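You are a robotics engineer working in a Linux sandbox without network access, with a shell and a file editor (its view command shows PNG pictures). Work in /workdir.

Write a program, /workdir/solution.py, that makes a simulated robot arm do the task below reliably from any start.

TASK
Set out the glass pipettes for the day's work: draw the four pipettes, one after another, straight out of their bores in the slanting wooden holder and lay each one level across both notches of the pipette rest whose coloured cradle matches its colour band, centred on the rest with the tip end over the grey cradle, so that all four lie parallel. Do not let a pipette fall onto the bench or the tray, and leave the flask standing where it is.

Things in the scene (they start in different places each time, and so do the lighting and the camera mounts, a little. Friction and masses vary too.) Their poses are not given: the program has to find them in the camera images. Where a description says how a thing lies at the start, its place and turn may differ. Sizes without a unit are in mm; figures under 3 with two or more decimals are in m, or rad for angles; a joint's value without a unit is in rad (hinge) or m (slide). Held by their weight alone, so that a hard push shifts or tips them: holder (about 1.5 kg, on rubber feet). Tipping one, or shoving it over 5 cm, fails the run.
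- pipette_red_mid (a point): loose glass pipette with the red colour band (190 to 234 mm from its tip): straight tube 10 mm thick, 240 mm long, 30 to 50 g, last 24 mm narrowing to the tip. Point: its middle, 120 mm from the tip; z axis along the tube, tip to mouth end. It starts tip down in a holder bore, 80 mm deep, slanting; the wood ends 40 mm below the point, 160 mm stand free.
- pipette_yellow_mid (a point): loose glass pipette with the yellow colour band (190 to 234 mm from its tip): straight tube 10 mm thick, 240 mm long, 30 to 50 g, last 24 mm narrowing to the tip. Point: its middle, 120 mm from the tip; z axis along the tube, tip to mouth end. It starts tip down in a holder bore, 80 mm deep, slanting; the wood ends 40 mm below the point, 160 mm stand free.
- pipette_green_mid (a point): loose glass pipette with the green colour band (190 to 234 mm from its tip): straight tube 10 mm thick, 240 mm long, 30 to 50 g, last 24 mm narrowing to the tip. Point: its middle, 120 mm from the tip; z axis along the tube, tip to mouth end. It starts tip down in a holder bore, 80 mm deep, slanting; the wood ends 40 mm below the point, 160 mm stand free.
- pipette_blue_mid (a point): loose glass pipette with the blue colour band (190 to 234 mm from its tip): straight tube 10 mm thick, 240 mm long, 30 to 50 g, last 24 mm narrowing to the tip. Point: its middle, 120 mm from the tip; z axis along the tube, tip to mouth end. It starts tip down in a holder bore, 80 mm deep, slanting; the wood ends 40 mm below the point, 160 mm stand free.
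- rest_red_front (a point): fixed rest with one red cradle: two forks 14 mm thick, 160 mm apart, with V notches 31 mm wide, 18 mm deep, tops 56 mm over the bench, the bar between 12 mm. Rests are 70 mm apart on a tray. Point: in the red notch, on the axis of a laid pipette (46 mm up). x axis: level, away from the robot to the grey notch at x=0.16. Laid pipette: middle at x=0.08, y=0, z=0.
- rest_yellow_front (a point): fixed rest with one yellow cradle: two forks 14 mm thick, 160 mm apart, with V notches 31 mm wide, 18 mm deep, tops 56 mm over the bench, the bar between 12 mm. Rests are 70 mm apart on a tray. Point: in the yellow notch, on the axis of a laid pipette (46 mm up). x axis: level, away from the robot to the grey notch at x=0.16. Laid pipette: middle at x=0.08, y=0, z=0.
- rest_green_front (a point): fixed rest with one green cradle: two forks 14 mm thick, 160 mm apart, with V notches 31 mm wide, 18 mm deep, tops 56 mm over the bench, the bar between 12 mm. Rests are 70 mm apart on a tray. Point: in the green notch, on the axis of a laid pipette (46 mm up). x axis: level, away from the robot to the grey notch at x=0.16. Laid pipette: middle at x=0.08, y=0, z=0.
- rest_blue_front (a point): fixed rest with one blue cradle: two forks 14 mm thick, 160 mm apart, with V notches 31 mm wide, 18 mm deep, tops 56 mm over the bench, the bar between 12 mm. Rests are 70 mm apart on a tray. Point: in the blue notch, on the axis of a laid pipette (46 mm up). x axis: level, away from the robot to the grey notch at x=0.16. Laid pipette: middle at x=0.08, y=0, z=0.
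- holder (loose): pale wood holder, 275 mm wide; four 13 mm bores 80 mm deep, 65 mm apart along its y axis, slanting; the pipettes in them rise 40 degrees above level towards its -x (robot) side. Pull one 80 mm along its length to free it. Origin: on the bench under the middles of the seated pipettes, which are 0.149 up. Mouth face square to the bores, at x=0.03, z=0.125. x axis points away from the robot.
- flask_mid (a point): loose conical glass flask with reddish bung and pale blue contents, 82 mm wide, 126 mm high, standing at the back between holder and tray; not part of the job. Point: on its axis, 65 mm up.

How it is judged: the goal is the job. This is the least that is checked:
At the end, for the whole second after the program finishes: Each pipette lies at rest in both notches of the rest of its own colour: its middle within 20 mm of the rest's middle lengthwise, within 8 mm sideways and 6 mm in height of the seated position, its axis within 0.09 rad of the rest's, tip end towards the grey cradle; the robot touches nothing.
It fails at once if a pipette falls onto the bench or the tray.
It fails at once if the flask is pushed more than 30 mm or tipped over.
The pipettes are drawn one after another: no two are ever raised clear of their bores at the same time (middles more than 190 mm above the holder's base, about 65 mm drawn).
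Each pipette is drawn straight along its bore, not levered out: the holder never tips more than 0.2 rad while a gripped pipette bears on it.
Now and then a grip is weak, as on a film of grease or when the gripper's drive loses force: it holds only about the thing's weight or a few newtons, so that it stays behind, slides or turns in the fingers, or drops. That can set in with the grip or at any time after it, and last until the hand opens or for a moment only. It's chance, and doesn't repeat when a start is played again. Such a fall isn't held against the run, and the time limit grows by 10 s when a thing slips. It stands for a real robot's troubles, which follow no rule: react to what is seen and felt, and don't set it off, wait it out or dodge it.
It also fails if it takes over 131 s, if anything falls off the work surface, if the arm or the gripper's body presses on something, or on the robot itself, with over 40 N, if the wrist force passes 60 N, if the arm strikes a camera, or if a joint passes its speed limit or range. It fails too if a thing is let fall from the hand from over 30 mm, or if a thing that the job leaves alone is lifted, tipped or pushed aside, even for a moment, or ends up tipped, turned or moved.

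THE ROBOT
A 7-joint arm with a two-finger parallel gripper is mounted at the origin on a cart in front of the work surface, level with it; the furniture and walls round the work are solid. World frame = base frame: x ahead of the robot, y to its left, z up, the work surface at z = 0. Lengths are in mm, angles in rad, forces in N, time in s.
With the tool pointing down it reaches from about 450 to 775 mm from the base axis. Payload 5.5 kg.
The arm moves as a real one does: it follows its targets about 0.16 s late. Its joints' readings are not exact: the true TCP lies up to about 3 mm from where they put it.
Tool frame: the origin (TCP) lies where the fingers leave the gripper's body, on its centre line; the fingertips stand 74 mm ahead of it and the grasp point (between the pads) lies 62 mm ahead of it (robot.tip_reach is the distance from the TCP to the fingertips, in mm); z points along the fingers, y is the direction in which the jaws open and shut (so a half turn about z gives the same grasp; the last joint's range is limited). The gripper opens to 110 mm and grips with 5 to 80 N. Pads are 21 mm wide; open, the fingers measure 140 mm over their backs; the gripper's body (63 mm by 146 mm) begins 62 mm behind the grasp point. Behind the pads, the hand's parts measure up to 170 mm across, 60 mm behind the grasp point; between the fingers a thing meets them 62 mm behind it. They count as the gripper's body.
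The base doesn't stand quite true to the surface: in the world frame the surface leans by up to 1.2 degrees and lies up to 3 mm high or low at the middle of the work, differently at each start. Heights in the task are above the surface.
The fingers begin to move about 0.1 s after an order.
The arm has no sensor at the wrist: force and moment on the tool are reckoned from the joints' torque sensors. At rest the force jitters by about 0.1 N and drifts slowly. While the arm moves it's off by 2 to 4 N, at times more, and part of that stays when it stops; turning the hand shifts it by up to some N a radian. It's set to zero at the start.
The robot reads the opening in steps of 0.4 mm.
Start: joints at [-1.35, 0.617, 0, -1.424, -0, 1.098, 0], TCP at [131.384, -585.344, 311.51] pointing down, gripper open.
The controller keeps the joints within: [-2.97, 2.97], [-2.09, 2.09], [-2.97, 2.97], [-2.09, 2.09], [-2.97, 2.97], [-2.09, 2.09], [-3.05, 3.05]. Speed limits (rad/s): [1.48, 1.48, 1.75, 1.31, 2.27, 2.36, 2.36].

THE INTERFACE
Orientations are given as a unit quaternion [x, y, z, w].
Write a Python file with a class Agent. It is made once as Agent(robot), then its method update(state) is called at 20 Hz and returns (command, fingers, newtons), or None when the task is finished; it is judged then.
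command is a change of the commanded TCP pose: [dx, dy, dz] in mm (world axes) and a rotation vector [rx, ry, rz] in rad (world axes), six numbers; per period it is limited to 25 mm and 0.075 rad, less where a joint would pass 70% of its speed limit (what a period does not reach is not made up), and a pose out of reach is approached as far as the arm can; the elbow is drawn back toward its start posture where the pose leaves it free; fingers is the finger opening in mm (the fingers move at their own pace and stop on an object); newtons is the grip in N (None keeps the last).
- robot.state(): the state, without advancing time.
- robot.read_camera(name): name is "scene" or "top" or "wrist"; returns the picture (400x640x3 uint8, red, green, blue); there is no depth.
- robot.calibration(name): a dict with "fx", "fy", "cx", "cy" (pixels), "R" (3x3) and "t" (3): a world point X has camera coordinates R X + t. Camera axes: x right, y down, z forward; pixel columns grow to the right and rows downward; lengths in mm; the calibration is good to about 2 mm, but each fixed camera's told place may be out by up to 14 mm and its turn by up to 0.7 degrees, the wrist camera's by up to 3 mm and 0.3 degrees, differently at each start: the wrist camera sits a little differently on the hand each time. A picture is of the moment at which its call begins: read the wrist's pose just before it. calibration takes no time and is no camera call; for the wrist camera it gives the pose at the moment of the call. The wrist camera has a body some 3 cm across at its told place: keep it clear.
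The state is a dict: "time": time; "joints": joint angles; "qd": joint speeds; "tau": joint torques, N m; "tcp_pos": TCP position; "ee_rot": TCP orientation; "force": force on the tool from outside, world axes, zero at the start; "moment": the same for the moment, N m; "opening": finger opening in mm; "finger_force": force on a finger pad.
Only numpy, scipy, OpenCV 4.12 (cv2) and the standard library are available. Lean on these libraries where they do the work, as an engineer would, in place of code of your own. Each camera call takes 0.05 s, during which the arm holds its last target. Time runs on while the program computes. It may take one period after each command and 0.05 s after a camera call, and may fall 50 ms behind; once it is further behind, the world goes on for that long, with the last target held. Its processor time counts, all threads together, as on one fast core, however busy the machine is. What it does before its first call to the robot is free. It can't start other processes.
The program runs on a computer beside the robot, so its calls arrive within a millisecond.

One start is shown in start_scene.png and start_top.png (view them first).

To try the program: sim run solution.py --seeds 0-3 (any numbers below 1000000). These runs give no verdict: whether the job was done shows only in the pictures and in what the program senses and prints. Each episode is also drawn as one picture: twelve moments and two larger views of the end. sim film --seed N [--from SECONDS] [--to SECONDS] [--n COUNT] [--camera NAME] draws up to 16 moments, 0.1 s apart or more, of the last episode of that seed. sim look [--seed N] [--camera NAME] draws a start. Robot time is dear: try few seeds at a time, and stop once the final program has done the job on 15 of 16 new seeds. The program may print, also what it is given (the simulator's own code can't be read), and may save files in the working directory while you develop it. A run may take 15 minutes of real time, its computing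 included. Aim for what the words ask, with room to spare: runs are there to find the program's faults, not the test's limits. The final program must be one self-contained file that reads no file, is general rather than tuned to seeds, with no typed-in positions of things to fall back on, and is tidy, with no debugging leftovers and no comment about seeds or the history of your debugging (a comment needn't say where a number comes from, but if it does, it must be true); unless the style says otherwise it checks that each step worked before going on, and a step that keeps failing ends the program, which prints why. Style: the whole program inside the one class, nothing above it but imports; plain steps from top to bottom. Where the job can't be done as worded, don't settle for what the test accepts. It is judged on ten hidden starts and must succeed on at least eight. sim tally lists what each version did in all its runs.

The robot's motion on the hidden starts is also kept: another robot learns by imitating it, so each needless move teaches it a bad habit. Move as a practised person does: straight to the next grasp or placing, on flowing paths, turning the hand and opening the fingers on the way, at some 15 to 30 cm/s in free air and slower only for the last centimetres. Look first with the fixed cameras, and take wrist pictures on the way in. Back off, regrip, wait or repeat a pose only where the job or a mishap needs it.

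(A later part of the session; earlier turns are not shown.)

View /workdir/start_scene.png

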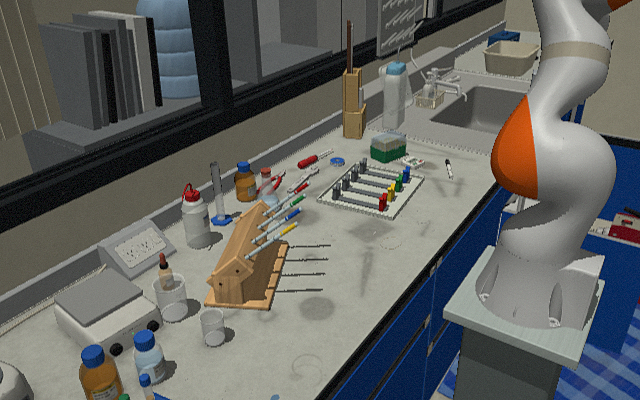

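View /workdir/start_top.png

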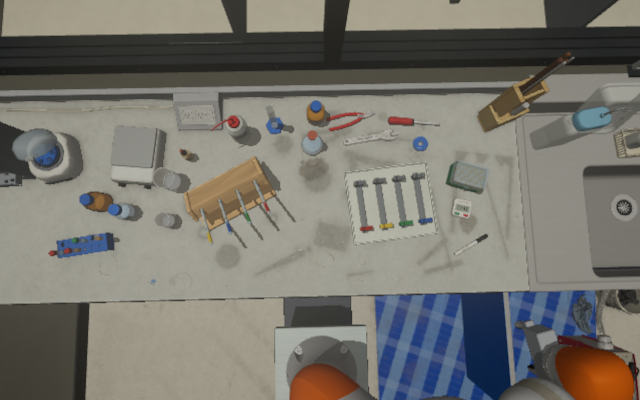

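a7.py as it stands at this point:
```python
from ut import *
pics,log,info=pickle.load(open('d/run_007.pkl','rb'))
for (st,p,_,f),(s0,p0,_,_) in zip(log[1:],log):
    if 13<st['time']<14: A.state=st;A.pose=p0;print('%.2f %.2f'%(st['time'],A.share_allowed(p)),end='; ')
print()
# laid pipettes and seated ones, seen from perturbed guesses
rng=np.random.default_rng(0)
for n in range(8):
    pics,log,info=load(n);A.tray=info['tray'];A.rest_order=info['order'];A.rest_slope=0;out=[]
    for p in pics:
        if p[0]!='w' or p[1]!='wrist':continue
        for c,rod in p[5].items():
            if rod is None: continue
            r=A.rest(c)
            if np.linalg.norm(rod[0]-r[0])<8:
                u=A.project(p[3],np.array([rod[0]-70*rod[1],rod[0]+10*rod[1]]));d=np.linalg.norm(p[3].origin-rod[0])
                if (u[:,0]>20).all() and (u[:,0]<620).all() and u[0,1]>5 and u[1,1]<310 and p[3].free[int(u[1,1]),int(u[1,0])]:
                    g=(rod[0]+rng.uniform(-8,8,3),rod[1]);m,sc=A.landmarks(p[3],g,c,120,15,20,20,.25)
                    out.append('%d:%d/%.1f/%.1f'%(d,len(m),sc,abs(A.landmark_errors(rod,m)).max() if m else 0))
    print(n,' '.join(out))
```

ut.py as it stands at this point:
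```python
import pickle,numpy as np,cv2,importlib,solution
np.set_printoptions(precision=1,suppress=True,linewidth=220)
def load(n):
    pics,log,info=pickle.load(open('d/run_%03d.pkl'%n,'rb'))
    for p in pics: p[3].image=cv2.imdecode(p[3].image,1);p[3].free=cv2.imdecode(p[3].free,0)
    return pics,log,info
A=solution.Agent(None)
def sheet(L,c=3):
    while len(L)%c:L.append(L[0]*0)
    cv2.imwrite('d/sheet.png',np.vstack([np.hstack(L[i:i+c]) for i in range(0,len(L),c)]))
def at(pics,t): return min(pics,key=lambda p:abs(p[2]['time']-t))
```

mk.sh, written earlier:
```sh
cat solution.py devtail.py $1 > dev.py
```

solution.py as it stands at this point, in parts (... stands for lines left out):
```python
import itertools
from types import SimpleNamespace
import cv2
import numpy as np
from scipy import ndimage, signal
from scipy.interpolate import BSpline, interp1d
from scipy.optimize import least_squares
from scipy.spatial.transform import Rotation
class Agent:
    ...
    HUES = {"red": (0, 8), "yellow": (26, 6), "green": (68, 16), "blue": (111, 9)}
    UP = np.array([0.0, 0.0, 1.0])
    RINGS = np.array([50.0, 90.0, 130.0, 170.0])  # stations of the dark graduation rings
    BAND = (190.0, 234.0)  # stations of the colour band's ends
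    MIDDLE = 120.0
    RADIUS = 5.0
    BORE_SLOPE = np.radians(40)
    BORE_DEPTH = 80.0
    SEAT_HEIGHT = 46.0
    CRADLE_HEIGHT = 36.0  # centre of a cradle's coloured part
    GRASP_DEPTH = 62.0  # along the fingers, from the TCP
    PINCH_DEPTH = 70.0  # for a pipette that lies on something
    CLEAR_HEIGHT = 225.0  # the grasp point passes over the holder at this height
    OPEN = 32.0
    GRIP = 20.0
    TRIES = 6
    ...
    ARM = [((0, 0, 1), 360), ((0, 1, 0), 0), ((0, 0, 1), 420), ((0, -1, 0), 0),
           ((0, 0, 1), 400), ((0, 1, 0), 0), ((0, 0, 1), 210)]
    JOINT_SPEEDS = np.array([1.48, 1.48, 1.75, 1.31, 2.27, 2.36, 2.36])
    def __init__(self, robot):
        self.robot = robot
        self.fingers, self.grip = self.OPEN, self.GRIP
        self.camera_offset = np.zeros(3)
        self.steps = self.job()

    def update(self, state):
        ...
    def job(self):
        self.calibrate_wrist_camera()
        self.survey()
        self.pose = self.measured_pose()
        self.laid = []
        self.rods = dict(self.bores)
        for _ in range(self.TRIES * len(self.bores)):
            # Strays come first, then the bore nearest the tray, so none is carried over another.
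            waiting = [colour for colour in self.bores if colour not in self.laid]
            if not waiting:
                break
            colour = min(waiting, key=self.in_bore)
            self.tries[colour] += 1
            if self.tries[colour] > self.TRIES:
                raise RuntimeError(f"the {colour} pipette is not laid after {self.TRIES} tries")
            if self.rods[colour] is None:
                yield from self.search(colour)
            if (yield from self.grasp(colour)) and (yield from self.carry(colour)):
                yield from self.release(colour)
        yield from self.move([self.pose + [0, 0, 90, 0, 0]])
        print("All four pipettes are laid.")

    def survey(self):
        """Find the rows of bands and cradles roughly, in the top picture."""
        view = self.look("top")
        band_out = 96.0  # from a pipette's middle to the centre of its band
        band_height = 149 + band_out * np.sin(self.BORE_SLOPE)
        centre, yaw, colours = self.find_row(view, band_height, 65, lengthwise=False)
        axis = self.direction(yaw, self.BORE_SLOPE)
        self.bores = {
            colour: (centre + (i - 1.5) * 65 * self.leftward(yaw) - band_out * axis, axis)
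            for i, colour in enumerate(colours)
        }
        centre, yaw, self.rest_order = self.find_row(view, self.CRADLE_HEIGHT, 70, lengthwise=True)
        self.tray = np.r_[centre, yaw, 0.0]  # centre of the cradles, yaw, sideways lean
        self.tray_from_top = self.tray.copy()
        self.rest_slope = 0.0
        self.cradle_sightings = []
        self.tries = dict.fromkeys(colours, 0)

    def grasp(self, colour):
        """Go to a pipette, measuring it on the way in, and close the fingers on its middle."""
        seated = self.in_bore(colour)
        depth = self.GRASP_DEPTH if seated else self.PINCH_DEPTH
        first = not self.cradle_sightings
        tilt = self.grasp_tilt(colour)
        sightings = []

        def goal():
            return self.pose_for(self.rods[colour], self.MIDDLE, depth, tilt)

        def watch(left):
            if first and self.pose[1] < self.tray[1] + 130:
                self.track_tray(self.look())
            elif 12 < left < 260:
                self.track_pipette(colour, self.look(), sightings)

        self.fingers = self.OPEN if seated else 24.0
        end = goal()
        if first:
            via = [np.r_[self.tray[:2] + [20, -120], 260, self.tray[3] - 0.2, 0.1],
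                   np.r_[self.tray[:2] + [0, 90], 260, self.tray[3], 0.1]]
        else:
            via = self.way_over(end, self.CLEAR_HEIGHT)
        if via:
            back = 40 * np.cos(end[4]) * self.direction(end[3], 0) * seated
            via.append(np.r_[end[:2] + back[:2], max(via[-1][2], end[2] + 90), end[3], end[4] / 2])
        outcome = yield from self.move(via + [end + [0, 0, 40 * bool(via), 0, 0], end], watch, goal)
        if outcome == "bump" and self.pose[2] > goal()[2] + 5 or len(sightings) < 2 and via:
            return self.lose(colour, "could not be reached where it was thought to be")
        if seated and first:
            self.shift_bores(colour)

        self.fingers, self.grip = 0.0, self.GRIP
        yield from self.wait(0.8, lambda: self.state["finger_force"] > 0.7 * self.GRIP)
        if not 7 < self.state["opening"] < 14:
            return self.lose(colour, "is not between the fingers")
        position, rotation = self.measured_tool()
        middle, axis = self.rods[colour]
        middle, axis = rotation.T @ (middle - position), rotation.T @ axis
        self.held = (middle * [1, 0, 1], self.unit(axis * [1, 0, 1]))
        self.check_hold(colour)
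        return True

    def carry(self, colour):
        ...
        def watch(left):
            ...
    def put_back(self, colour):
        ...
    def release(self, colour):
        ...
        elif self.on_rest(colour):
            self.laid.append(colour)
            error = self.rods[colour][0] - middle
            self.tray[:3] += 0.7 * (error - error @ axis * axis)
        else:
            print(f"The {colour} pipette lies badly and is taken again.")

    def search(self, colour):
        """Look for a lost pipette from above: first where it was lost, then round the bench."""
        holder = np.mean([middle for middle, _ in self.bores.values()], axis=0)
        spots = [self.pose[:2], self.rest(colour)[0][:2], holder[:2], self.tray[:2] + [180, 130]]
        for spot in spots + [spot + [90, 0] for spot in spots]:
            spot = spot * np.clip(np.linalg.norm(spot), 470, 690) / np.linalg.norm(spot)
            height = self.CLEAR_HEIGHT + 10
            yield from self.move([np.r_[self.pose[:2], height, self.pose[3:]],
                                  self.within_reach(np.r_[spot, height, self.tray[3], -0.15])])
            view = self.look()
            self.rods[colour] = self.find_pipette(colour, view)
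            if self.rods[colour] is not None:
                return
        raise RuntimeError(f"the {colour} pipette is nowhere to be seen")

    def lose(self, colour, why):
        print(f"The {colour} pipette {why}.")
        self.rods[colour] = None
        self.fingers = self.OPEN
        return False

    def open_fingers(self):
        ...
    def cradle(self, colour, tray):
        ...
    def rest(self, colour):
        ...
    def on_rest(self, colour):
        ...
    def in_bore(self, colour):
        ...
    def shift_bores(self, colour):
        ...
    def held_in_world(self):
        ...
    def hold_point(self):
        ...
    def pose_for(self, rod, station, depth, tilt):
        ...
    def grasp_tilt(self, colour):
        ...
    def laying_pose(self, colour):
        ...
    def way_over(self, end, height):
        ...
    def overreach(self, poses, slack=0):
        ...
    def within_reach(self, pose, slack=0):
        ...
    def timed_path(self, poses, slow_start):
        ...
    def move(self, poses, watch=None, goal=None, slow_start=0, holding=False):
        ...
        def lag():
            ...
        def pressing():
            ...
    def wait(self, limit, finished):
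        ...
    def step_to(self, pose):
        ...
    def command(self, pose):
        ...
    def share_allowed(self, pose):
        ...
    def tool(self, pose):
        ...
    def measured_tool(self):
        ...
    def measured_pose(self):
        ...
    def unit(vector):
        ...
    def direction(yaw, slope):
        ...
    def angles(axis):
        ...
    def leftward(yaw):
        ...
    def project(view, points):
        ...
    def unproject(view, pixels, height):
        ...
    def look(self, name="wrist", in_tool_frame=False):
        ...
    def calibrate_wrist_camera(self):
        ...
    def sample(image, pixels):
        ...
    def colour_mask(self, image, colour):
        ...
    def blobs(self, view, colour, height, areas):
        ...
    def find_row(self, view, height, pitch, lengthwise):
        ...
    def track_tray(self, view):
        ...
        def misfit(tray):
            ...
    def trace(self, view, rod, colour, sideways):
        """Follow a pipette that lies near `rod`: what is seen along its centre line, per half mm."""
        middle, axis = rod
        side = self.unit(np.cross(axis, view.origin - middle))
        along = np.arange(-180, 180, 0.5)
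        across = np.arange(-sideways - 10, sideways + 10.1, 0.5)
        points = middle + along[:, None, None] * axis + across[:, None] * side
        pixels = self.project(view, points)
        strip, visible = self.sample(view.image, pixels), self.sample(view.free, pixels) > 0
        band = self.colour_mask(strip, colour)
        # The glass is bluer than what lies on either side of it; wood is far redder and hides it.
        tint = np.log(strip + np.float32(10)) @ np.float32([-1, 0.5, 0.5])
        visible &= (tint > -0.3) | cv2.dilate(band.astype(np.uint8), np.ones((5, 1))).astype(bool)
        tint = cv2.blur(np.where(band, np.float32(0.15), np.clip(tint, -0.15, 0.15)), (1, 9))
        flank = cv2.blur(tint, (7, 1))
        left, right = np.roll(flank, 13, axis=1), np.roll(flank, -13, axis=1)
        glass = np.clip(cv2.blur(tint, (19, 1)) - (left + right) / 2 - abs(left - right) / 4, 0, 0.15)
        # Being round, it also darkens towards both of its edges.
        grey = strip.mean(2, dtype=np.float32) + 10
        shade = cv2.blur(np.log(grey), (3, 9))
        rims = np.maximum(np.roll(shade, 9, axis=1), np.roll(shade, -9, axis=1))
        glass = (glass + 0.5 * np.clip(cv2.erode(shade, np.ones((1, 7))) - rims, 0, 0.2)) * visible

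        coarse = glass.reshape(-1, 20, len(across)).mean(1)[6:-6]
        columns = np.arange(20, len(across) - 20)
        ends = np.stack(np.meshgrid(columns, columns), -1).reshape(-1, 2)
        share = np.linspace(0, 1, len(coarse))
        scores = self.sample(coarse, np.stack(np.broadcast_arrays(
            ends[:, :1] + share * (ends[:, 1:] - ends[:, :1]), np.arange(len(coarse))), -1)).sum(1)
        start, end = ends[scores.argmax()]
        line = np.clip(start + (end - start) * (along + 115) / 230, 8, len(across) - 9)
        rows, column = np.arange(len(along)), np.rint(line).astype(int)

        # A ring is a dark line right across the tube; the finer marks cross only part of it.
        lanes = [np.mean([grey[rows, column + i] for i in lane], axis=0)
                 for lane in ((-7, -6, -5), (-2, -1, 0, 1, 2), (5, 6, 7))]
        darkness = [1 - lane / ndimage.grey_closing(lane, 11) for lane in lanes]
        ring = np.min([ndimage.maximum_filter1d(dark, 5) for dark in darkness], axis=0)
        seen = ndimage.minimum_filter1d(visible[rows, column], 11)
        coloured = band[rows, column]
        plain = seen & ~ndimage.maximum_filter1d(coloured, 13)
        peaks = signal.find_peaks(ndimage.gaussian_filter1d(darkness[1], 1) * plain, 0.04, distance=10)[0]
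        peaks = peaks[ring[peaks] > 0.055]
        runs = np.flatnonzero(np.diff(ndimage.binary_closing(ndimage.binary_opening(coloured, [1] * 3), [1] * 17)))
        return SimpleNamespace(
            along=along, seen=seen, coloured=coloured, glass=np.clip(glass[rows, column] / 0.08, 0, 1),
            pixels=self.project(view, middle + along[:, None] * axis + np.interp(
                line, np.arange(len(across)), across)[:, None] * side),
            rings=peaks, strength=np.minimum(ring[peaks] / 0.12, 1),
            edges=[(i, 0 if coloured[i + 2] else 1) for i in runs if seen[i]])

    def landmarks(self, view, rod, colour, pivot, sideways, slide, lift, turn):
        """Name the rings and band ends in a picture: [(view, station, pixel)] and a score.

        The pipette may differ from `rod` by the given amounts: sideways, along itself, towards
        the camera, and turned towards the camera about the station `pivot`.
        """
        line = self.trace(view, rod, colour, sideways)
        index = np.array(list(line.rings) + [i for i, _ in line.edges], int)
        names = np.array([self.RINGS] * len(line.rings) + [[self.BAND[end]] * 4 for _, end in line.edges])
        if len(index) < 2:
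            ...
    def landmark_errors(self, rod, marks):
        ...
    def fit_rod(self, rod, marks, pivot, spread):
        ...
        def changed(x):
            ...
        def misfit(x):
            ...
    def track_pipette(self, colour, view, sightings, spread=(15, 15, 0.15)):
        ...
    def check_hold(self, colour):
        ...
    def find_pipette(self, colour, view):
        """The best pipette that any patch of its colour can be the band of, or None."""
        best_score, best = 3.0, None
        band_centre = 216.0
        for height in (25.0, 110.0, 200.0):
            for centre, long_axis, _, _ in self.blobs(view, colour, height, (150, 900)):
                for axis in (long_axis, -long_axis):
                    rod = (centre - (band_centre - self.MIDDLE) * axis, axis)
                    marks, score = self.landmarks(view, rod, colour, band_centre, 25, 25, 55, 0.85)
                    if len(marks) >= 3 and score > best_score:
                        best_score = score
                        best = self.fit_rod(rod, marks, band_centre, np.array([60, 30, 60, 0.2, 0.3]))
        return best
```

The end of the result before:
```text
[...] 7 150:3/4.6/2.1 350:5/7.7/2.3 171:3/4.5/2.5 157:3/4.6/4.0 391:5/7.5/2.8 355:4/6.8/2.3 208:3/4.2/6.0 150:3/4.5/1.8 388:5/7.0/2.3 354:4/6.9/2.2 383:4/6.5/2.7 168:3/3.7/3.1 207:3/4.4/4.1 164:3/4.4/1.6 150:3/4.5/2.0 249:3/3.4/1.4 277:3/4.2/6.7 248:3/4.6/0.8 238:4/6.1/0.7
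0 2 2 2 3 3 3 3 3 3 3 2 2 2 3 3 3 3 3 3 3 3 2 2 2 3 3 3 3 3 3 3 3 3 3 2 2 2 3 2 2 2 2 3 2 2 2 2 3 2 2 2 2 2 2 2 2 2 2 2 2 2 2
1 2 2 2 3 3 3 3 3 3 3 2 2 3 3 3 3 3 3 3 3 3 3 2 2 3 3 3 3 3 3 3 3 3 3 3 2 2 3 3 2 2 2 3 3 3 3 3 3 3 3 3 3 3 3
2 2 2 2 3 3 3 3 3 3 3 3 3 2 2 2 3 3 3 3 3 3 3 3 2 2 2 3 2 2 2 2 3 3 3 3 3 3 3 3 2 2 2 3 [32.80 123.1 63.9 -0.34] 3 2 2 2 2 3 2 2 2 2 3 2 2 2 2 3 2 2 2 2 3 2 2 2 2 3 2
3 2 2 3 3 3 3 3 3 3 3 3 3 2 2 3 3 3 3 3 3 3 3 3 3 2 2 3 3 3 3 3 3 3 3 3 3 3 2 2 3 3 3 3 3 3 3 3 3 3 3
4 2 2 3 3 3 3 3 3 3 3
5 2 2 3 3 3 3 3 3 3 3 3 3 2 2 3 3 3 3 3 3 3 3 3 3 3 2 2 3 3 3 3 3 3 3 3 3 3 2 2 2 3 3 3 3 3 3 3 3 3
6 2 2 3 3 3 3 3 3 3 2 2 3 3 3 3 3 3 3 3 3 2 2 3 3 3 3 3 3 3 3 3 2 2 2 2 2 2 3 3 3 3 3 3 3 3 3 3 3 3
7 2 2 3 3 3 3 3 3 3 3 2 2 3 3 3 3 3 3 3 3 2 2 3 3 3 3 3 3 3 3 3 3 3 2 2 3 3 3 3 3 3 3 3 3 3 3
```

```bash
cd /workdir; python3 - <<'E'
s=open('solution.py').read()
a=s.index("        coarse = glass.reshape");b=s.index("        runs = np.flatnonzero")
s=s[:a]+'''        # A ring is a dark line right across the tube; the finer marks cross only part of it.
        lanes = cv2.blur(grey, (3, 1))
        darkness = 1 - lanes / cv2.morphologyEx(lanes, cv2.MORPH_CLOSE, np.ones((11, 1)))
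        ring = cv2.erode(cv2.dilate(darkness, np.ones((5, 1))), np.ones((1, 13))) * visible

        # The straight line that gathers the most of all this, in 10 mm stretches.
        coarse = (glass.reshape(36, 20, -1).mean(1)
                  + 4 * np.clip(ring.reshape(36, 20, -1).max(1) - 0.03, 0, 0.1))[6:-6]
        columns = np.arange(20, len(across) - 20)
        ends = np.stack(np.meshgrid(columns, columns), -1).reshape(-1, 2)
        share = np.linspace(0, 1, len(coarse))
        scores = self.sample(coarse, np.stack(np.broadcast_arrays(
            ends[:, :1] + share * (ends[:, 1:] - ends[:, :1]), np.arange(len(coarse))), -1)).sum(1)
        start, end = ends[scores.argmax()]
        line = np.clip(start + (end - start) * (along + 115) / 230, 0, len(across) - 1)
        on_line = np.arange(len(along)), np.rint(line).astype(int)

        seen = ndimage.minimum_filter1d(visible[on_line], 11)
        coloured, ring = band[on_line], ring[on_line]
        plain = seen & ~ndimage.maximum_filter1d(coloured, 13)
        peaks = signal.find_peaks(ndimage.gaussian_filter1d(darkness[on_line], 1) * plain, 0.04, distance=10)[0]
        peaks = peaks[ring[peaks] > 0.055]
'''+s[b:]
s=s.replace("glass[rows, column] / 0.08","glass[on_line] / 0.08")
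open('solution.py','w').write(s)
s=open('a7.py').read()
s=s.replace("rng=np","L=[];rng=np")
s=s.replace("    print(n,","""                    if not m or abs(A.landmark_errors(rod,m)).max()>8 or sc<2.3:
                        ln=A.trace(p[3],g,c,15);im=p[3].image[...,::-1].copy()
                        for q in ln.pixels[120:600:20]:cv2.circle(im,tuple(q.astype(int)),1,(0,0,255),-1)
                        L.append(im)
    print(n,""")+"sheet(L[:9])"
open('a7.py','w').write(s)
E
python3 a7.py
```

View /workdir/d/sheet.png

```text
13.05 1.00; 13.10 1.00; 13.15 1.00; 13.20 1.00; 13.30 0.97; 13.35 0.93; 13.40 1.00; 13.45 1.00; 13.50 0.76; 13.60 0.74; 13.65 0.75; 13.70 1.00; 13.75 1.00; 13.80 1.00; 13.90 1.00; 13.95 1.00; 
0 147:3/4.7/3.9 364:6/8.2/1.3 400:6/8.0/1.8 425:6/8.1/2.2 164:3/4.5/2.2 147:3/4.6/3.0 402:6/8.2/1.5 445:6/8.2/2.2 445:6/7.8/2.1 205:3/4.5/6.0 164:3/4.4/2.6 147:3/4.4/2.6 445:6/8.5/1.7 279:3/4.7/1.0 319:3/4.5/3.0 244:3/4.5/0.6
1 150:3/4.2/4.2 360:6/5.4/1.6 398:6/5.9/1.5 210:3/4.5/4.0 150:3/4.4/3.0 401:2/4.0/16.1 170:3/1.4/11.6 166:3/1.6/8.5 150:3/4.4/3.3 446:6/6.0/1.3 169:3/1.7/6.4 210:3/2.0/5.8 150:3/4.3/3.3 323:4/5.6/3.2 252:3/1.6/2.8 281:4/2.3/4.8 241:4/5.1/0.8
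2 148:3/4.5/2.6 200:3/4.5/3.5 149:3/4.1/2.9 445:5/6.0/2.7 165:3/2.9/2.5 149:3/4.1/2.4
3 149:3/4.6/2.3 349:5/7.7/2.2 162:3/4.6/2.0 149:3/4.5/2.2 385:5/7.5/2.5 351:5/7.6/2.3 206:3/4.4/6.2 149:3/4.6/1.8 380:4/6.7/2.7 166:3/1.9/10.9 206:3/4.5/4.6 162:3/4.5/1.7 149:3/4.6/2.4 247:3/3.2/1.9 276:4/5.0/3.0 246:3/4.4/1.1 237:4/5.4/0.6
4 147:3/4.6/3.9
5 149:3/4.3/1.7 166:3/2.0/10.7 149:3/4.2/1.7 164:3/1.3/9.0 202:3/4.5/3.1 149:3/4.5/1.4 204:3/1.4/7.3 166:3/2.2/3.2 150:3/4.2/1.5 277:4/1.9/3.7 318:4/5.8/2.6 250:3/1.5/6.5 239:4/5.3/0.9
6 150:3/4.6/3.9 321:5/4.7/1.1 347:5/4.9/1.5 208:3/4.6/3.7 150:3/4.5/1.4 348:5/5.2/1.6 167:3/1.6/11.6 163:3/1.8/6.4 150:3/4.4/0.7 384:6/7.3/1.6 429:6/7.2/1.7 168:3/1.9/9.1 208:3/2.7/8.0 150:3/4.5/1.9 320:4/6.0/2.6 249:3/2.6/1.5 278:4/4.9/1.4 238:4/5.6/1.0
7 150:3/4.6/2.1 350:5/7.7/2.3 171:3/4.5/2.5 157:3/4.6/4.0 391:5/7.5/2.9 355:4/6.8/2.3 208:3/4.2/6.0 150:3/4.5/1.8 388:5/7.3/2.4 354:4/6.9/2.1 383:4/6.5/2.7 168:3/2.3/9.1 207:3/4.4/4.1 164:3/4.4/1.6 150:3/4.5/2.0 249:3/3.4/1.4 277:4/3.6/4.1 248:3/4.6/0.8 238:4/6.1/0.7
```

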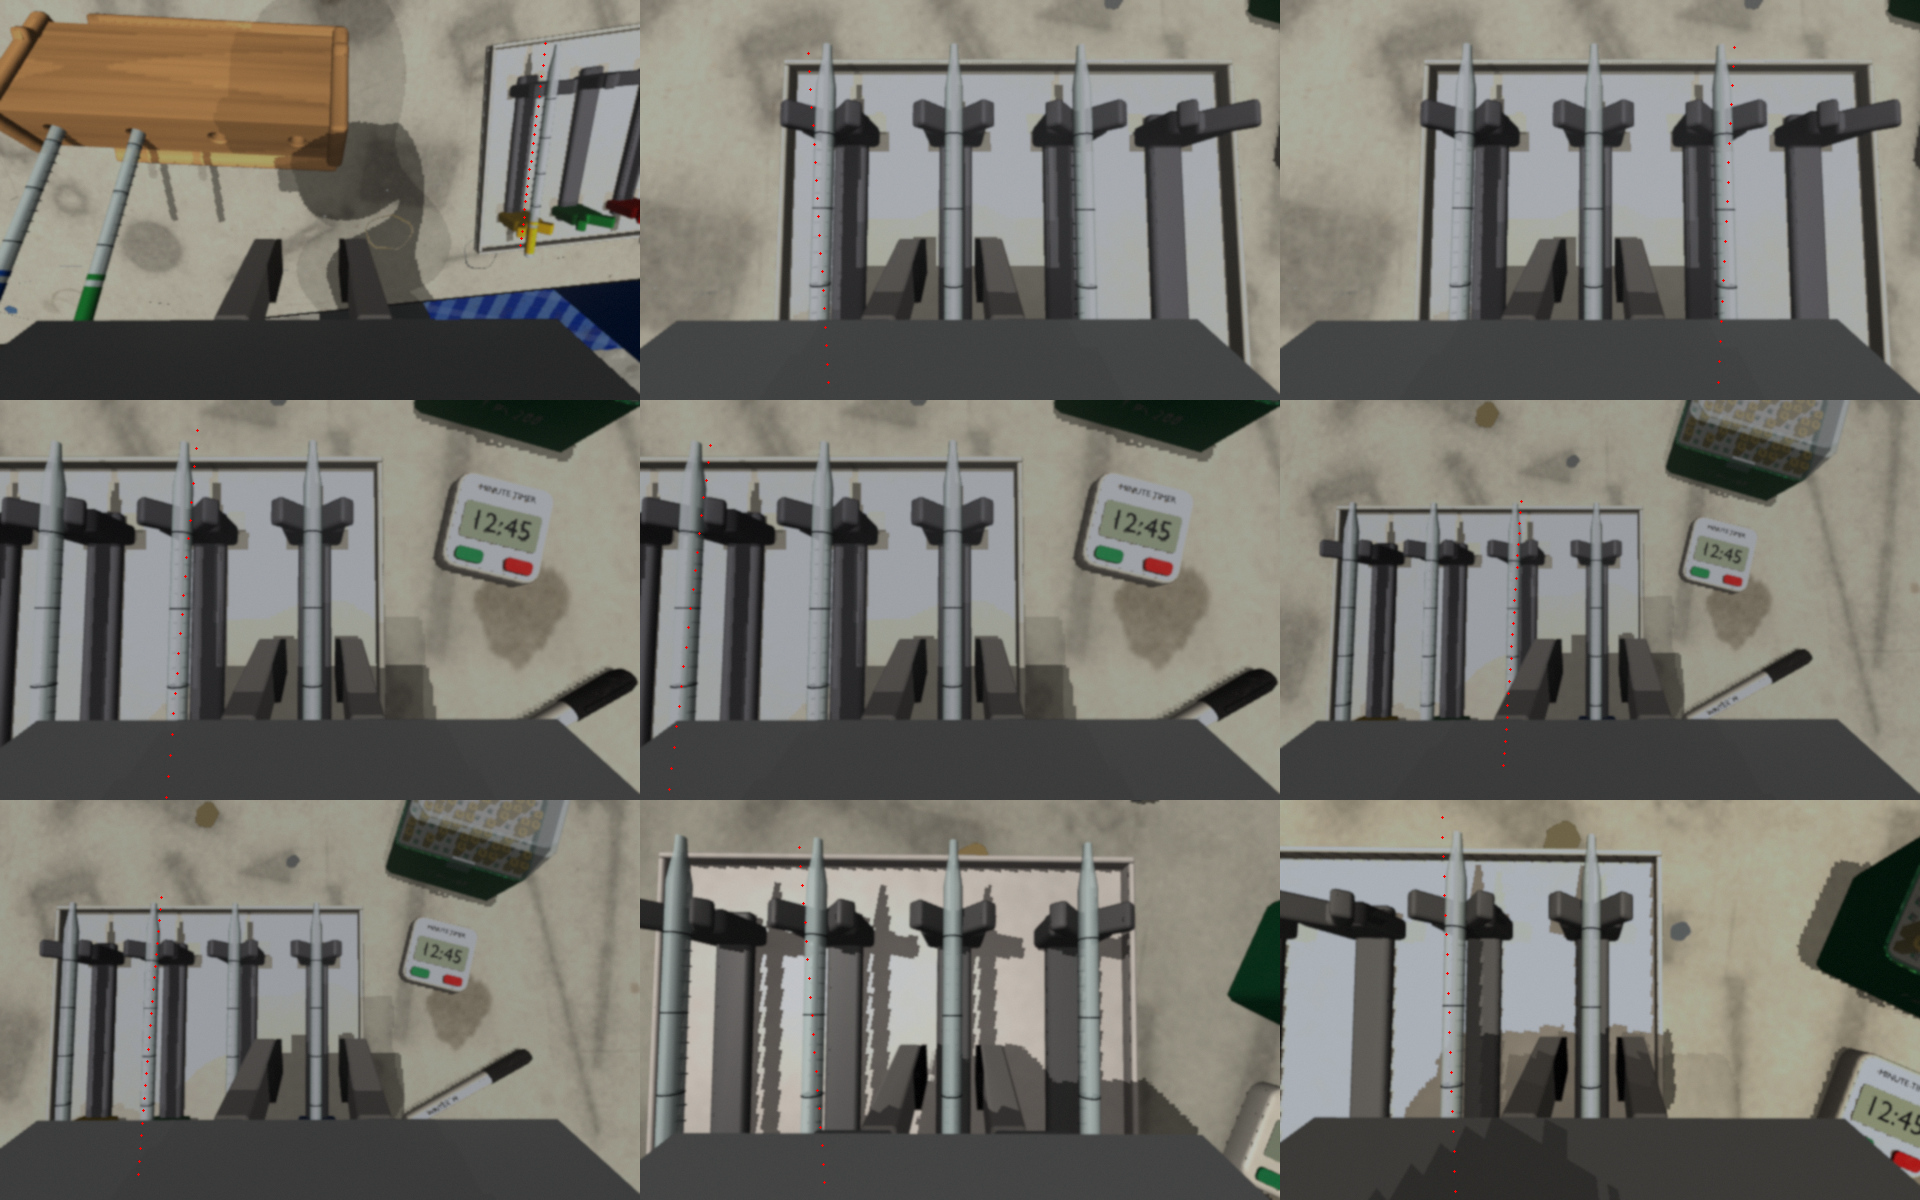

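```bash
cd /workdir; cat > a8.py <<'E'
from ut import *
import re,time
S=[];rng=np.random.default_rng(0)
for n in range(8):
    pics,log,info=load(n);A.tray=info['tray'];A.rest_order=info['order'];A.rest_slope=0
    for p in pics:
        if p[0]!='w' or p[1]!='wrist':continue
        for c,rod in p[5].items():
            if rod is None: continue
            laid=np.linalg.norm(rod[0]-A.rest(c)[0])<8
            if not laid:
                if np.linalg.norm(rod[0]-info['bores'][c][0])>4 or p[2]['time']<4 or rng.random()<.75:continue
            u=A.project(p[3],np.array([rod[0]-(70 if laid else 30)*rod[1],rod[0]+10*rod[1]]))
            if (u[:,0]>20).all() and (u[:,0]<620).all() and u[0,1]>5 and u[1,1]<310 and p[3].free[int(u[1,1]),int(u[1,0])]:
                for k in range(2):S.append((laid,p[3],c,rod,(rod[0]+rng.uniform(-8,8,3),rod[1])))
src=open('solution.py').read()
def test(name,*reps):
    s=src
    for a,b in reps:
        assert a in s,a
        s=s.replace(a,b)
    g={};exec(s,g);B=g['Agent'](None);E={0:[],1:[]}
    for laid,v,c,rod,gs in S:
        m,sc=B.landmarks(v,gs,c,120,15,20,20,.25)
        if len(m)<2:E[laid].append(99);continue
        e=B.landmark_errors(rod,m);E[laid].append(abs(e).max()*np.linalg.norm(v.origin-rod[0])/282)
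    print(name,[(len(e),np.median(e).round(2),(np.array(e)>4).sum(),(np.array(e)>6).sum()) for e in E.values()],flush=True)
R="4 * np.clip(ring.reshape(36, 20, -1).max(1) - 0.03, 0, 0.1)"
test('now');test('noring',(R,'0'))
loc="        # The straight line that"
L=(loc,"        across_tube = cv2.blur(cv2.dilate(darkness, np.ones((5, 1))), (19, 1)); beside=cv2.blur(cv2.dilate(darkness, np.ones((5, 1))), (5, 1)); rl=(across_tube-(np.roll(beside,13,1)+np.roll(beside,-13,1))/2)*(ring>.04)\n"+loc)
for w in(2,4,8):test('loc%d'%w,L,(R,"%d*np.clip(rl.reshape(36,20,-1).max(1),0,.2)"%w))
for k in(.2,.5):
  ED=("        # A ring is a dark","        ed=np.clip(abs(np.roll(shade,2,1)-np.roll(shade,-2,1)),0,.25); e1,e2=np.roll(ed,10,1),np.roll(ed,-10,1); inner=cv2.blur(ed,(9,1)); glass=glass+%f*np.clip(np.sqrt(e1*e2)-inner,0,1)*visible\n        # A ring is a dark"%k)
  for w in (0,3):test('edge%.1f loc%d'%(k,w),ED,L,(R,"%d*np.clip(rl.reshape(36,20,-1).max(1),0,.2)"%w))
T=("np.float32([-1, 0.5, 0.5])","np.float32([-1, 1, 0])*1.4")
test('G loc3',T,L,(R,"3*np.clip(rl.reshape(36,20,-1).max(1),0,.2)"))
T=("np.float32([-1, 0.5, 0.5])","np.float32([-1.2, 1, .2])")
test('G2 loc3',T,L,(R,"3*np.clip(rl.reshape(36,20,-1).max(1),0,.2)"))
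test('G2 loc3 edge',T,ED,L,(R,"3*np.clip(rl.reshape(36,20,-1).max(1),0,.2)"))
E
python3 a8.py | sed 's/np.[a-z]*64//g'
```

```text
now [(100, (2.53), (19), (3)), (214, (2.11), (39), (13))]
noring [(100, (2.39), (20), (2)), (214, (1.86), (35), (23))]
loc2 [(100, (2.39), (20), (3)), (214, (2.18), (45), (14))]
loc4 [(100, (2.39), (19), (3)), (214, (2.76), (68), (28))]
loc8 [(100, (2.43), (20), (4)), (214, (3.36), (88), (35))]
edge0.2 loc0 [(100, (2.39), (21), (2)), (214, (1.83), (42), (31))]
edge0.2 loc3 [(100, (2.39), (20), (3)), (214, (2.6), (62), (29))]
edge0.5 loc0 [(100, (2.39), (21), (2)), (214, (2.06), (63), (60))]
edge0.5 loc3 [(100, (2.39), (20), (3)), (214, (2.58), (64), (37))]
G loc3 [(100, (2.39), (20), (3)), (214, (2.46), (54), (22))]
G2 loc3 [(100, (2.39), (20), (3)), (214, (2.51), (56), (22))]
G2 loc3 edge [(100, (2.39), (20), (3)), (214, (2.36), (61), (32))]
```

```bash
cd /workdir; python3 - <<'E'
s=open('a8.py').read();s=s[:s.index("test('now')")]+'''
SH="np.clip(cv2.erode(shade, np.ones((1, 7))) - rims, 0, 0.2)"
RM="rims = np.maximum(np.roll(shade, 9, axis=1), np.roll(shade, -9, axis=1))"
for w in (1,2):
  r=(R,R.replace('4 *','%d *'%w))
  test('ring%d'%w,r)
  test(' mean',r,(SH,"np.clip(cv2.blur(shade,(9,1)) - rims, 0, 0.2)"))
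  test(' max',r,(SH,"np.clip(cv2.dilate(shade,np.ones((1,7))) - rims-.02, 0, 0.2)"))
  test(' sqrt',r,(SH,"np.sqrt(np.clip(cv2.blur(shade,(9,1))-np.roll(shade,9,1),0,.2)*np.clip(cv2.blur(shade,(9,1))-np.roll(shade,-9,1),0,.2))"))
  test(' G2',r,("np.float32([-1, 0.5, 0.5])","np.float32([-1.2, 1, .2])"))
  test(' G2 mean',r,("np.float32([-1, 0.5, 0.5])","np.float32([-1.2, 1, .2])"),(SH,"np.clip(cv2.blur(shade,(9,1)) - rims, 0, 0.2)"))
'''
open('a8.py','w').write(s)
E
python3 a8.py | sed 's/np.[a-z]*64//g'
```

```text
ring1 [(100, (2.4), (20), (3)), (214, (1.82), (28), (16))]
 mean [(100, (2.4), (20), (3)), (214, (1.75), (29), (17))]
 max [(100, (2.24), (19), (3)), (214, (1.7), (26), (18))]
 sqrt [(100, (2.23), (21), (3)), (214, (1.74), (32), (17))]
 G2 [(100, (2.39), (20), (3)), (214, (1.81), (25), (15))]
 G2 mean [(100, (2.4), (20), (3)), (214, (1.7), (27), (15))]
ring2 [(100, (2.42), (20), (3)), (214, (1.8), (27), (12))]
 mean [(100, (2.42), (20), (3)), (214, (1.77), (27), (15))]
 max [(100, (2.34), (20), (3)), (214, (1.59), (20), (15))]
 sqrt [(100, (2.42), (21), (3)), (214, (1.74), (29), (16))]
 G2 [(100, (2.42), (20), (3)), (214, (1.77), (22), (8))]
 G2 mean [(100, (2.42), (20), (3)), (214, (1.7), (22), (9))]
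```

```bash
cd /workdir; python3 - <<'E'
s=open('solution.py').read()
def rep(a,b):
    global s
    assert s.count(a)==1,(s.count(a),a)
    s=s.replace(a,b)
rep("+ 4 * np.clip(ring","+ 2 * np.clip(ring")
rep("np.float32([-1, 0.5, 0.5])","np.float32([-1.2, 1, 0.2])")
rep("tint > -0.3","tint > -0.27")
rep("np.clip(cv2.erode(shade, np.ones((1, 7))) - rims, 0, 0.2)","np.clip(cv2.dilate(shade, np.ones((1, 7))) - rims - 0.02, 0, 0.2)")
rep("The glass is bluer than","The glass is more blue-green than")
a=s.index("        self.laid = []");b=s.index("    def survey")
s=s[:a]+'''        while len(self.laid) < len(self.bores):
            # Strays come first, then the bore nearest the tray, so none is carried over another.
            colour = min((colour for colour in self.bores if colour not in self.laid), key=self.in_bore)
            self.tries[colour] += 1
            if self.tries[colour] > self.TRIES:
                raise RuntimeError(f"the {colour} pipette is not laid after {self.TRIES} tries")
            if self.rods[colour] is None:
                yield from self.search(colour)
            if self.on_rest(colour):
                self.laid.append(colour)
            elif (yield from self.grasp(colour)) and (yield from self.carry(colour)):
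                yield from self.release(colour)
            if len(self.laid) == len(self.bores):
                yield from self.withdraw()
        print("All four pipettes are laid.")

'''+s[b:]
rep('''        self.tries = dict.fromkeys(colours, 0)
''','''        self.rods = dict(self.bores)
        self.tries = dict.fromkeys(colours, 0)
''')
rep('''        self.camera_offset = np.zeros(3)
''','''        self.camera_offset = np.zeros(3)
        self.laid = []
        self.disturbed = False  # whether a falling pipette may have knocked the others
''')
rep('''    def search(self, colour):''','''    def withdraw(self):
        """Lift the hand away; after a mishap, see that no laid pipette has been knocked."""
        if not self.disturbed:
            yield from self.move([self.pose + [0, 0, 90, 0, 0]])
            return
        self.disturbed = False
        centre = np.mean([self.rest(colour)[0] for colour in self.laid], axis=0)
        yield from self.move([self.pose + [0, 0, 90, 0, 0],
                              self.within_reach(np.r_[centre[:2] - [25, 0], 160, self.tray[3], -0.1])])
        view = self.look()
        for colour in list(self.laid):
            self.rods[colour] = self.rest(colour)
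            if not (self.track_pipette(colour, view, [], spread=(5, 2, 0.02)) and self.on_rest(colour)):
                self.laid.remove(colour)
                self.lose(colour, "is no longer on its rest")

    def search(self, colour):''')
rep('''        self.rods[colour] = None
        self.fingers = self.OPEN
''','''        self.rods[colour] = None
        self.disturbed = True
''')
a=s.index("        best_score, best = 3.0, None")
s=s[:a]+'''        band_centre = 216.0
        guesses = [self.bores[colour], self.rest(colour)]
        for height in (25.0, 110.0):
            guesses += [(centre - (band_centre - self.MIDDLE) * axis, axis)
                        for centre, long_axis, _, _ in self.blobs(view, colour, height, (150, 900))
                        for axis in (long_axis, -long_axis)]
        best_score, best = 4.0, None
        for rod in guesses:
            marks, score = self.landmarks(view, rod, colour, band_centre, 25, 25, 55, 0.85)
            if len(marks) >= 4 and score > best_score:
                best_score = score
                best = self.fit_rod(rod, marks, band_centre, np.array([60, 30, 60, 0.2, 0.3]))
        return best
'''
rep("        self.fingers = 0.0\n" if False else "        self.fingers = self.OPEN if seated else 24.0\n","        self.fingers = self.OPEN if seated else 24.0\n")
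open('solution.py','w').write(s)
E
cat > inj.py <<'E'

_Dev = Agent
class Agent(_Dev):
    """test only: lets go of one pipette at some moment of the carry"""
    t0=None; n=0
    def carry(s,c):
        s.n+=1
        if s.n==1: s.rng=np.random.default_rng(int(s.tray_from_top[0]*1000)+SALT); s.which=s.rng.choice([1,2,3,4],2,replace=False)
        if s.n in s.which: s.t0=s.state['time']+s.rng.uniform(*WHEN); s.dur=s.rng.uniform(*DUR); print('INJECT',c,'at %.2f for %.2f'%(s.t0,s.dur))
        return (yield from super().carry(c))
    def search(s,c):
        yield from super().search(c); print('%.1f found'%s.state['time'],c,s.rods[c][0],np.degrees(s.angles(s.rods[c][1])))
    def update(s,st):
        r=super().update(st)
        if r and s.t0 and s.t0<st['time']<s.t0+s.dur and r[1]==0: r=(r[0],GAP,r[2])
        return r
E
echo "SALT=0;WHEN=(1.0,3.0);DUR=(.4,.5);GAP=14" > par.py; sh mk.sh "inj.py par.py"; sim run dev.py --seeds 6,8,9,10
```

```text
seed 6: ran (44.31 s, 0.26 s of it while the program computed)
  peaks (forces smoothed over 0.04 s; joint_speed as a share of its limit): {'wrist_N': 36.42, 'joint_speed': 0.54}
  printed:
    5.3 grip blue [518.6 172.7 152.8] [ 0.6 40.6] vs bore [0. 0. 0.] hold [120.1  62.1] tilt 0.35 dF [0.5 0.6 0.4]
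    8.8 laid blue err [-0.1 -0.6 -0.4] [ 0.  -0.   0.2] dF [ 0.3  0.4 -1.3]
    12.0 grip red [518.1 237.7 152.6] [ 1.  40.5] vs bore [ 0.2  0.1 -0.6] hold [120.   62.1] tilt 0.35 dF [-0.4  0.9 -0.1]
    INJECT red at 14.93 for 0.42
    The red pipette: bump on the way.
    The red pipette: bump on the way.
    19.6 laid red err [-1.6 -0.2 -0.1] [ 0.  -0.   0.8] dF [0.4 0.5 0.4]
    23.2 grip green [517.7 302.7 152.9] [ 0.7 40.5] vs bore [ 0.4  0.  -0.6] hold [120.   62.1] tilt 0.35 dF [ 0.2 -0.3  1.1]
    27.9 laid green err [-0.4  0.2 -0.2] [-0.   0.  -0.6] dF [ 0.8 -0.1 -0.9]
    32.2 grip yellow [517.3 367.7 152.9] [ 0.6 40.4] vs bore [ 0.7  0.  -1. ] hold [120.1  62.1] tilt 0.35 dF [0.8 0.1 2.2]
    INJECT yellow at 34.54 for 0.42
    The yellow pipette has left the fingers.
    36.1 found yellow [549.3   2.1   7.4] [ 0.9 -0.4]
    38.5 grip yellow [549.3   0.9   8.2] [ 1.3 -0.4] vs bore [  32.6 -366.7 -145.7] hold [120.   70.1] tilt -0.00 dF [-0.9 -0.6  3.2]
    41.4 laid yellow err [-0.3  0.1  0.3] [ 0.  -0.1  1.5] dF [-0.7  0.3  0.2]
    All four pipettes are laid.
    cam [1.  2.4 3.5] tray [ 532.5 -181.9   35.8] [11.9  5.5] 26 overruns 2 cpu [ 24.1  24.5  29.6  30.7  31.1  58.3  64.5 183.9]
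    d/run_010.pkl
seed 8: ran (20.63 s, 0.08 s of it while the program computed)
  peaks (forces smoothed over 0.04 s; joint_speed as a share of its limit): {'wrist_N': 3.71, 'joint_speed': 0.54}
  printed:
    4.9 grip yellow [567.4 101.3 147.3] [ 3.2 40.6] vs bore [0. 0. 0.] hold [120.   62.1] tilt 0.35 dF [1.  1.1 0.9]
    INJECT yellow at 6.40 for 0.44
    6.65 moved [134.8  61.4] -0.69 ff 0.0
    The yellow pipette has left the fingers.
    Stopped: the yellow pipette is nowhere to be seen
    cam [0.4 0.5 2.1] tray [ 412.7 -147.5   37.8] [-135.6    9.3] 30 overruns 2 cpu [ 46.   47.1  59.   75.7  79.6  81.4  84.6 131.1]
    d/run_008.pkl
seed 9: ran (18.5 s)
  peaks (forces smoothed over 0.04 s; joint_speed as a share of its limit): {'wrist_N': 7.57, 'joint_speed': 0.46}
  printed:
    5.3 grip blue [494.4 160.8 148.8] [ 8.3 40.5] vs bore [0. 0. 0.] hold [120.1  62. ] tilt 0.35 dF [-0.3  0.5  0.6]
    The blue pipette lies badly and is taken again.
    8.9 laid blue err [ 0.1 -2.8 -9.4] [ 0.1 -0.   2.9] dF [-1.   0.3 -1.4]
    10.0 grip blue [ 582.8 -134.5   44.3] [9.3 2.2] vs bore [  88.4 -295.3 -104.6] hold [119.8  70. ] tilt 0.02 dF [ 1.   2.7 -0.1]
    INJECT blue at 12.46 for 0.45
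    The blue pipette lies badly and is taken again.
    10.7 laid blue err [ 1.1 -2.7 -8.2] [-0.   0.  -1.4] dF [-0.4  0.2 -0.5]
    11.3 grip blue [ 583.9 -134.3   46.4] [ 9.2 -0.3] vs bore [  89.5 -295.1 -102.5] hold [120.   70.1] tilt -0.00 dF [-2.6  2.1  4.6]
    The blue pipette lies badly and is taken again.
    12.0 laid blue err [ 0.1 -2.3 -8.4] [-0.   0.  -0.3] dF [-0.3  1.6  0.2]
    13.1 grip blue [ 582.9 -134.    46.2] [9.3 0.3] vs bore [  88.5 -294.8 -102.7] hold [120.  70.] tilt 0.00 dF [-0.  -2.1  1.7]
    INJECT blue at 14.90 for 0.40
    The blue pipette lies badly and is taken again.
    13.8 laid blue err [ -5.3  -3.  -15.3] [  1.    0.6 -15.8] dF [-0.2  0.5  1. ]
    14.6 grip blue [ 577.5 -134.7   39.2] [ 9.  -8.6] vs bore [  83.1 -295.5 -109.6] hold [119.9  70.1] tilt -0.07 dF [ 0.1 -2.9  2.7]
    The blue pipette lies badly and is taken again.
    15.6 laid blue err [ 3.3 -0.7 -8.8] [-0.   0.  -0.7] dF [ 0.3  0.6 -0.2]
    16.3 grip blue [ 586.1 -132.3   45.8] [9.2 0.1] vs bore [  91.7 -293.1 -103.1] hold [120.   70.3] tilt 0.00 dF [-1.3 -3.4  2.5]
    The blue pipette lies badly and is taken again.
    17.0 laid blue err [ 1.5 -3.6 -8.9] [ 0.4 -1.5 -5.8] dF [-0.4  0.1 -0.1]
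    Stopped: the blue pipette is not laid after 6 tries
    cam [1.  2.7 1.9] tray [ 509.5 -179.1   45.9] [161.6 -17.7] 30 overruns 1 cpu [25.4 25.7 26.  26.1 26.5 27.1 27.1 69.4]
    d/run_009.pkl
seed 10: stopped at 18.40 s: the force at the wrist passed 60 N (18.4 s, 0.22 s of it while the program computed)
  peaks (forces smoothed over 0.04 s; joint_speed as a share of its limit): {'wrist_N': 60.39, 'joint_speed': 0.44}
  printed:
    5.3 grip yellow [484.2 184.5 152.8] [-7.5 40.2] vs bore [0. 0. 0.] hold [120.   62.1] tilt 0.35 dF [-0.6 -0.6  1.3]
    9.0 laid yellow err [-0.4 -0.5 -0.7] [-0.  -0.5  1.9] dF [-0.5 -0.1 -1. ]
    12.2 grip blue [493.  249.1 152.9] [-7.6 40.1] vs bore [ 0.4  0.1 -1. ] hold [120.   62.1] tilt 0.35 dF [1.1 0.9 1. ]
    INJECT blue at 14.40 for 0.46
    14.55 moved [118.7  73.6] -0.40 ff 0.0
    14.85 moved [195.4  33.6] -0.85 ff 0.0
    The blue pipette has left the fingers.
    16.8 found blue [564.9 -44.2  17. ] [-4.4  4.3]
seed 6 drawn, picture: /workdir/pics/film_22_6.png
seed 8 drawn, picture: /workdir/pics/film_22_8.png
seed 9 drawn, picture: /workdir/pics/film_22_9.png
seed 10 drawn, picture: /workdir/pics/film_22_10.png
4 run
```

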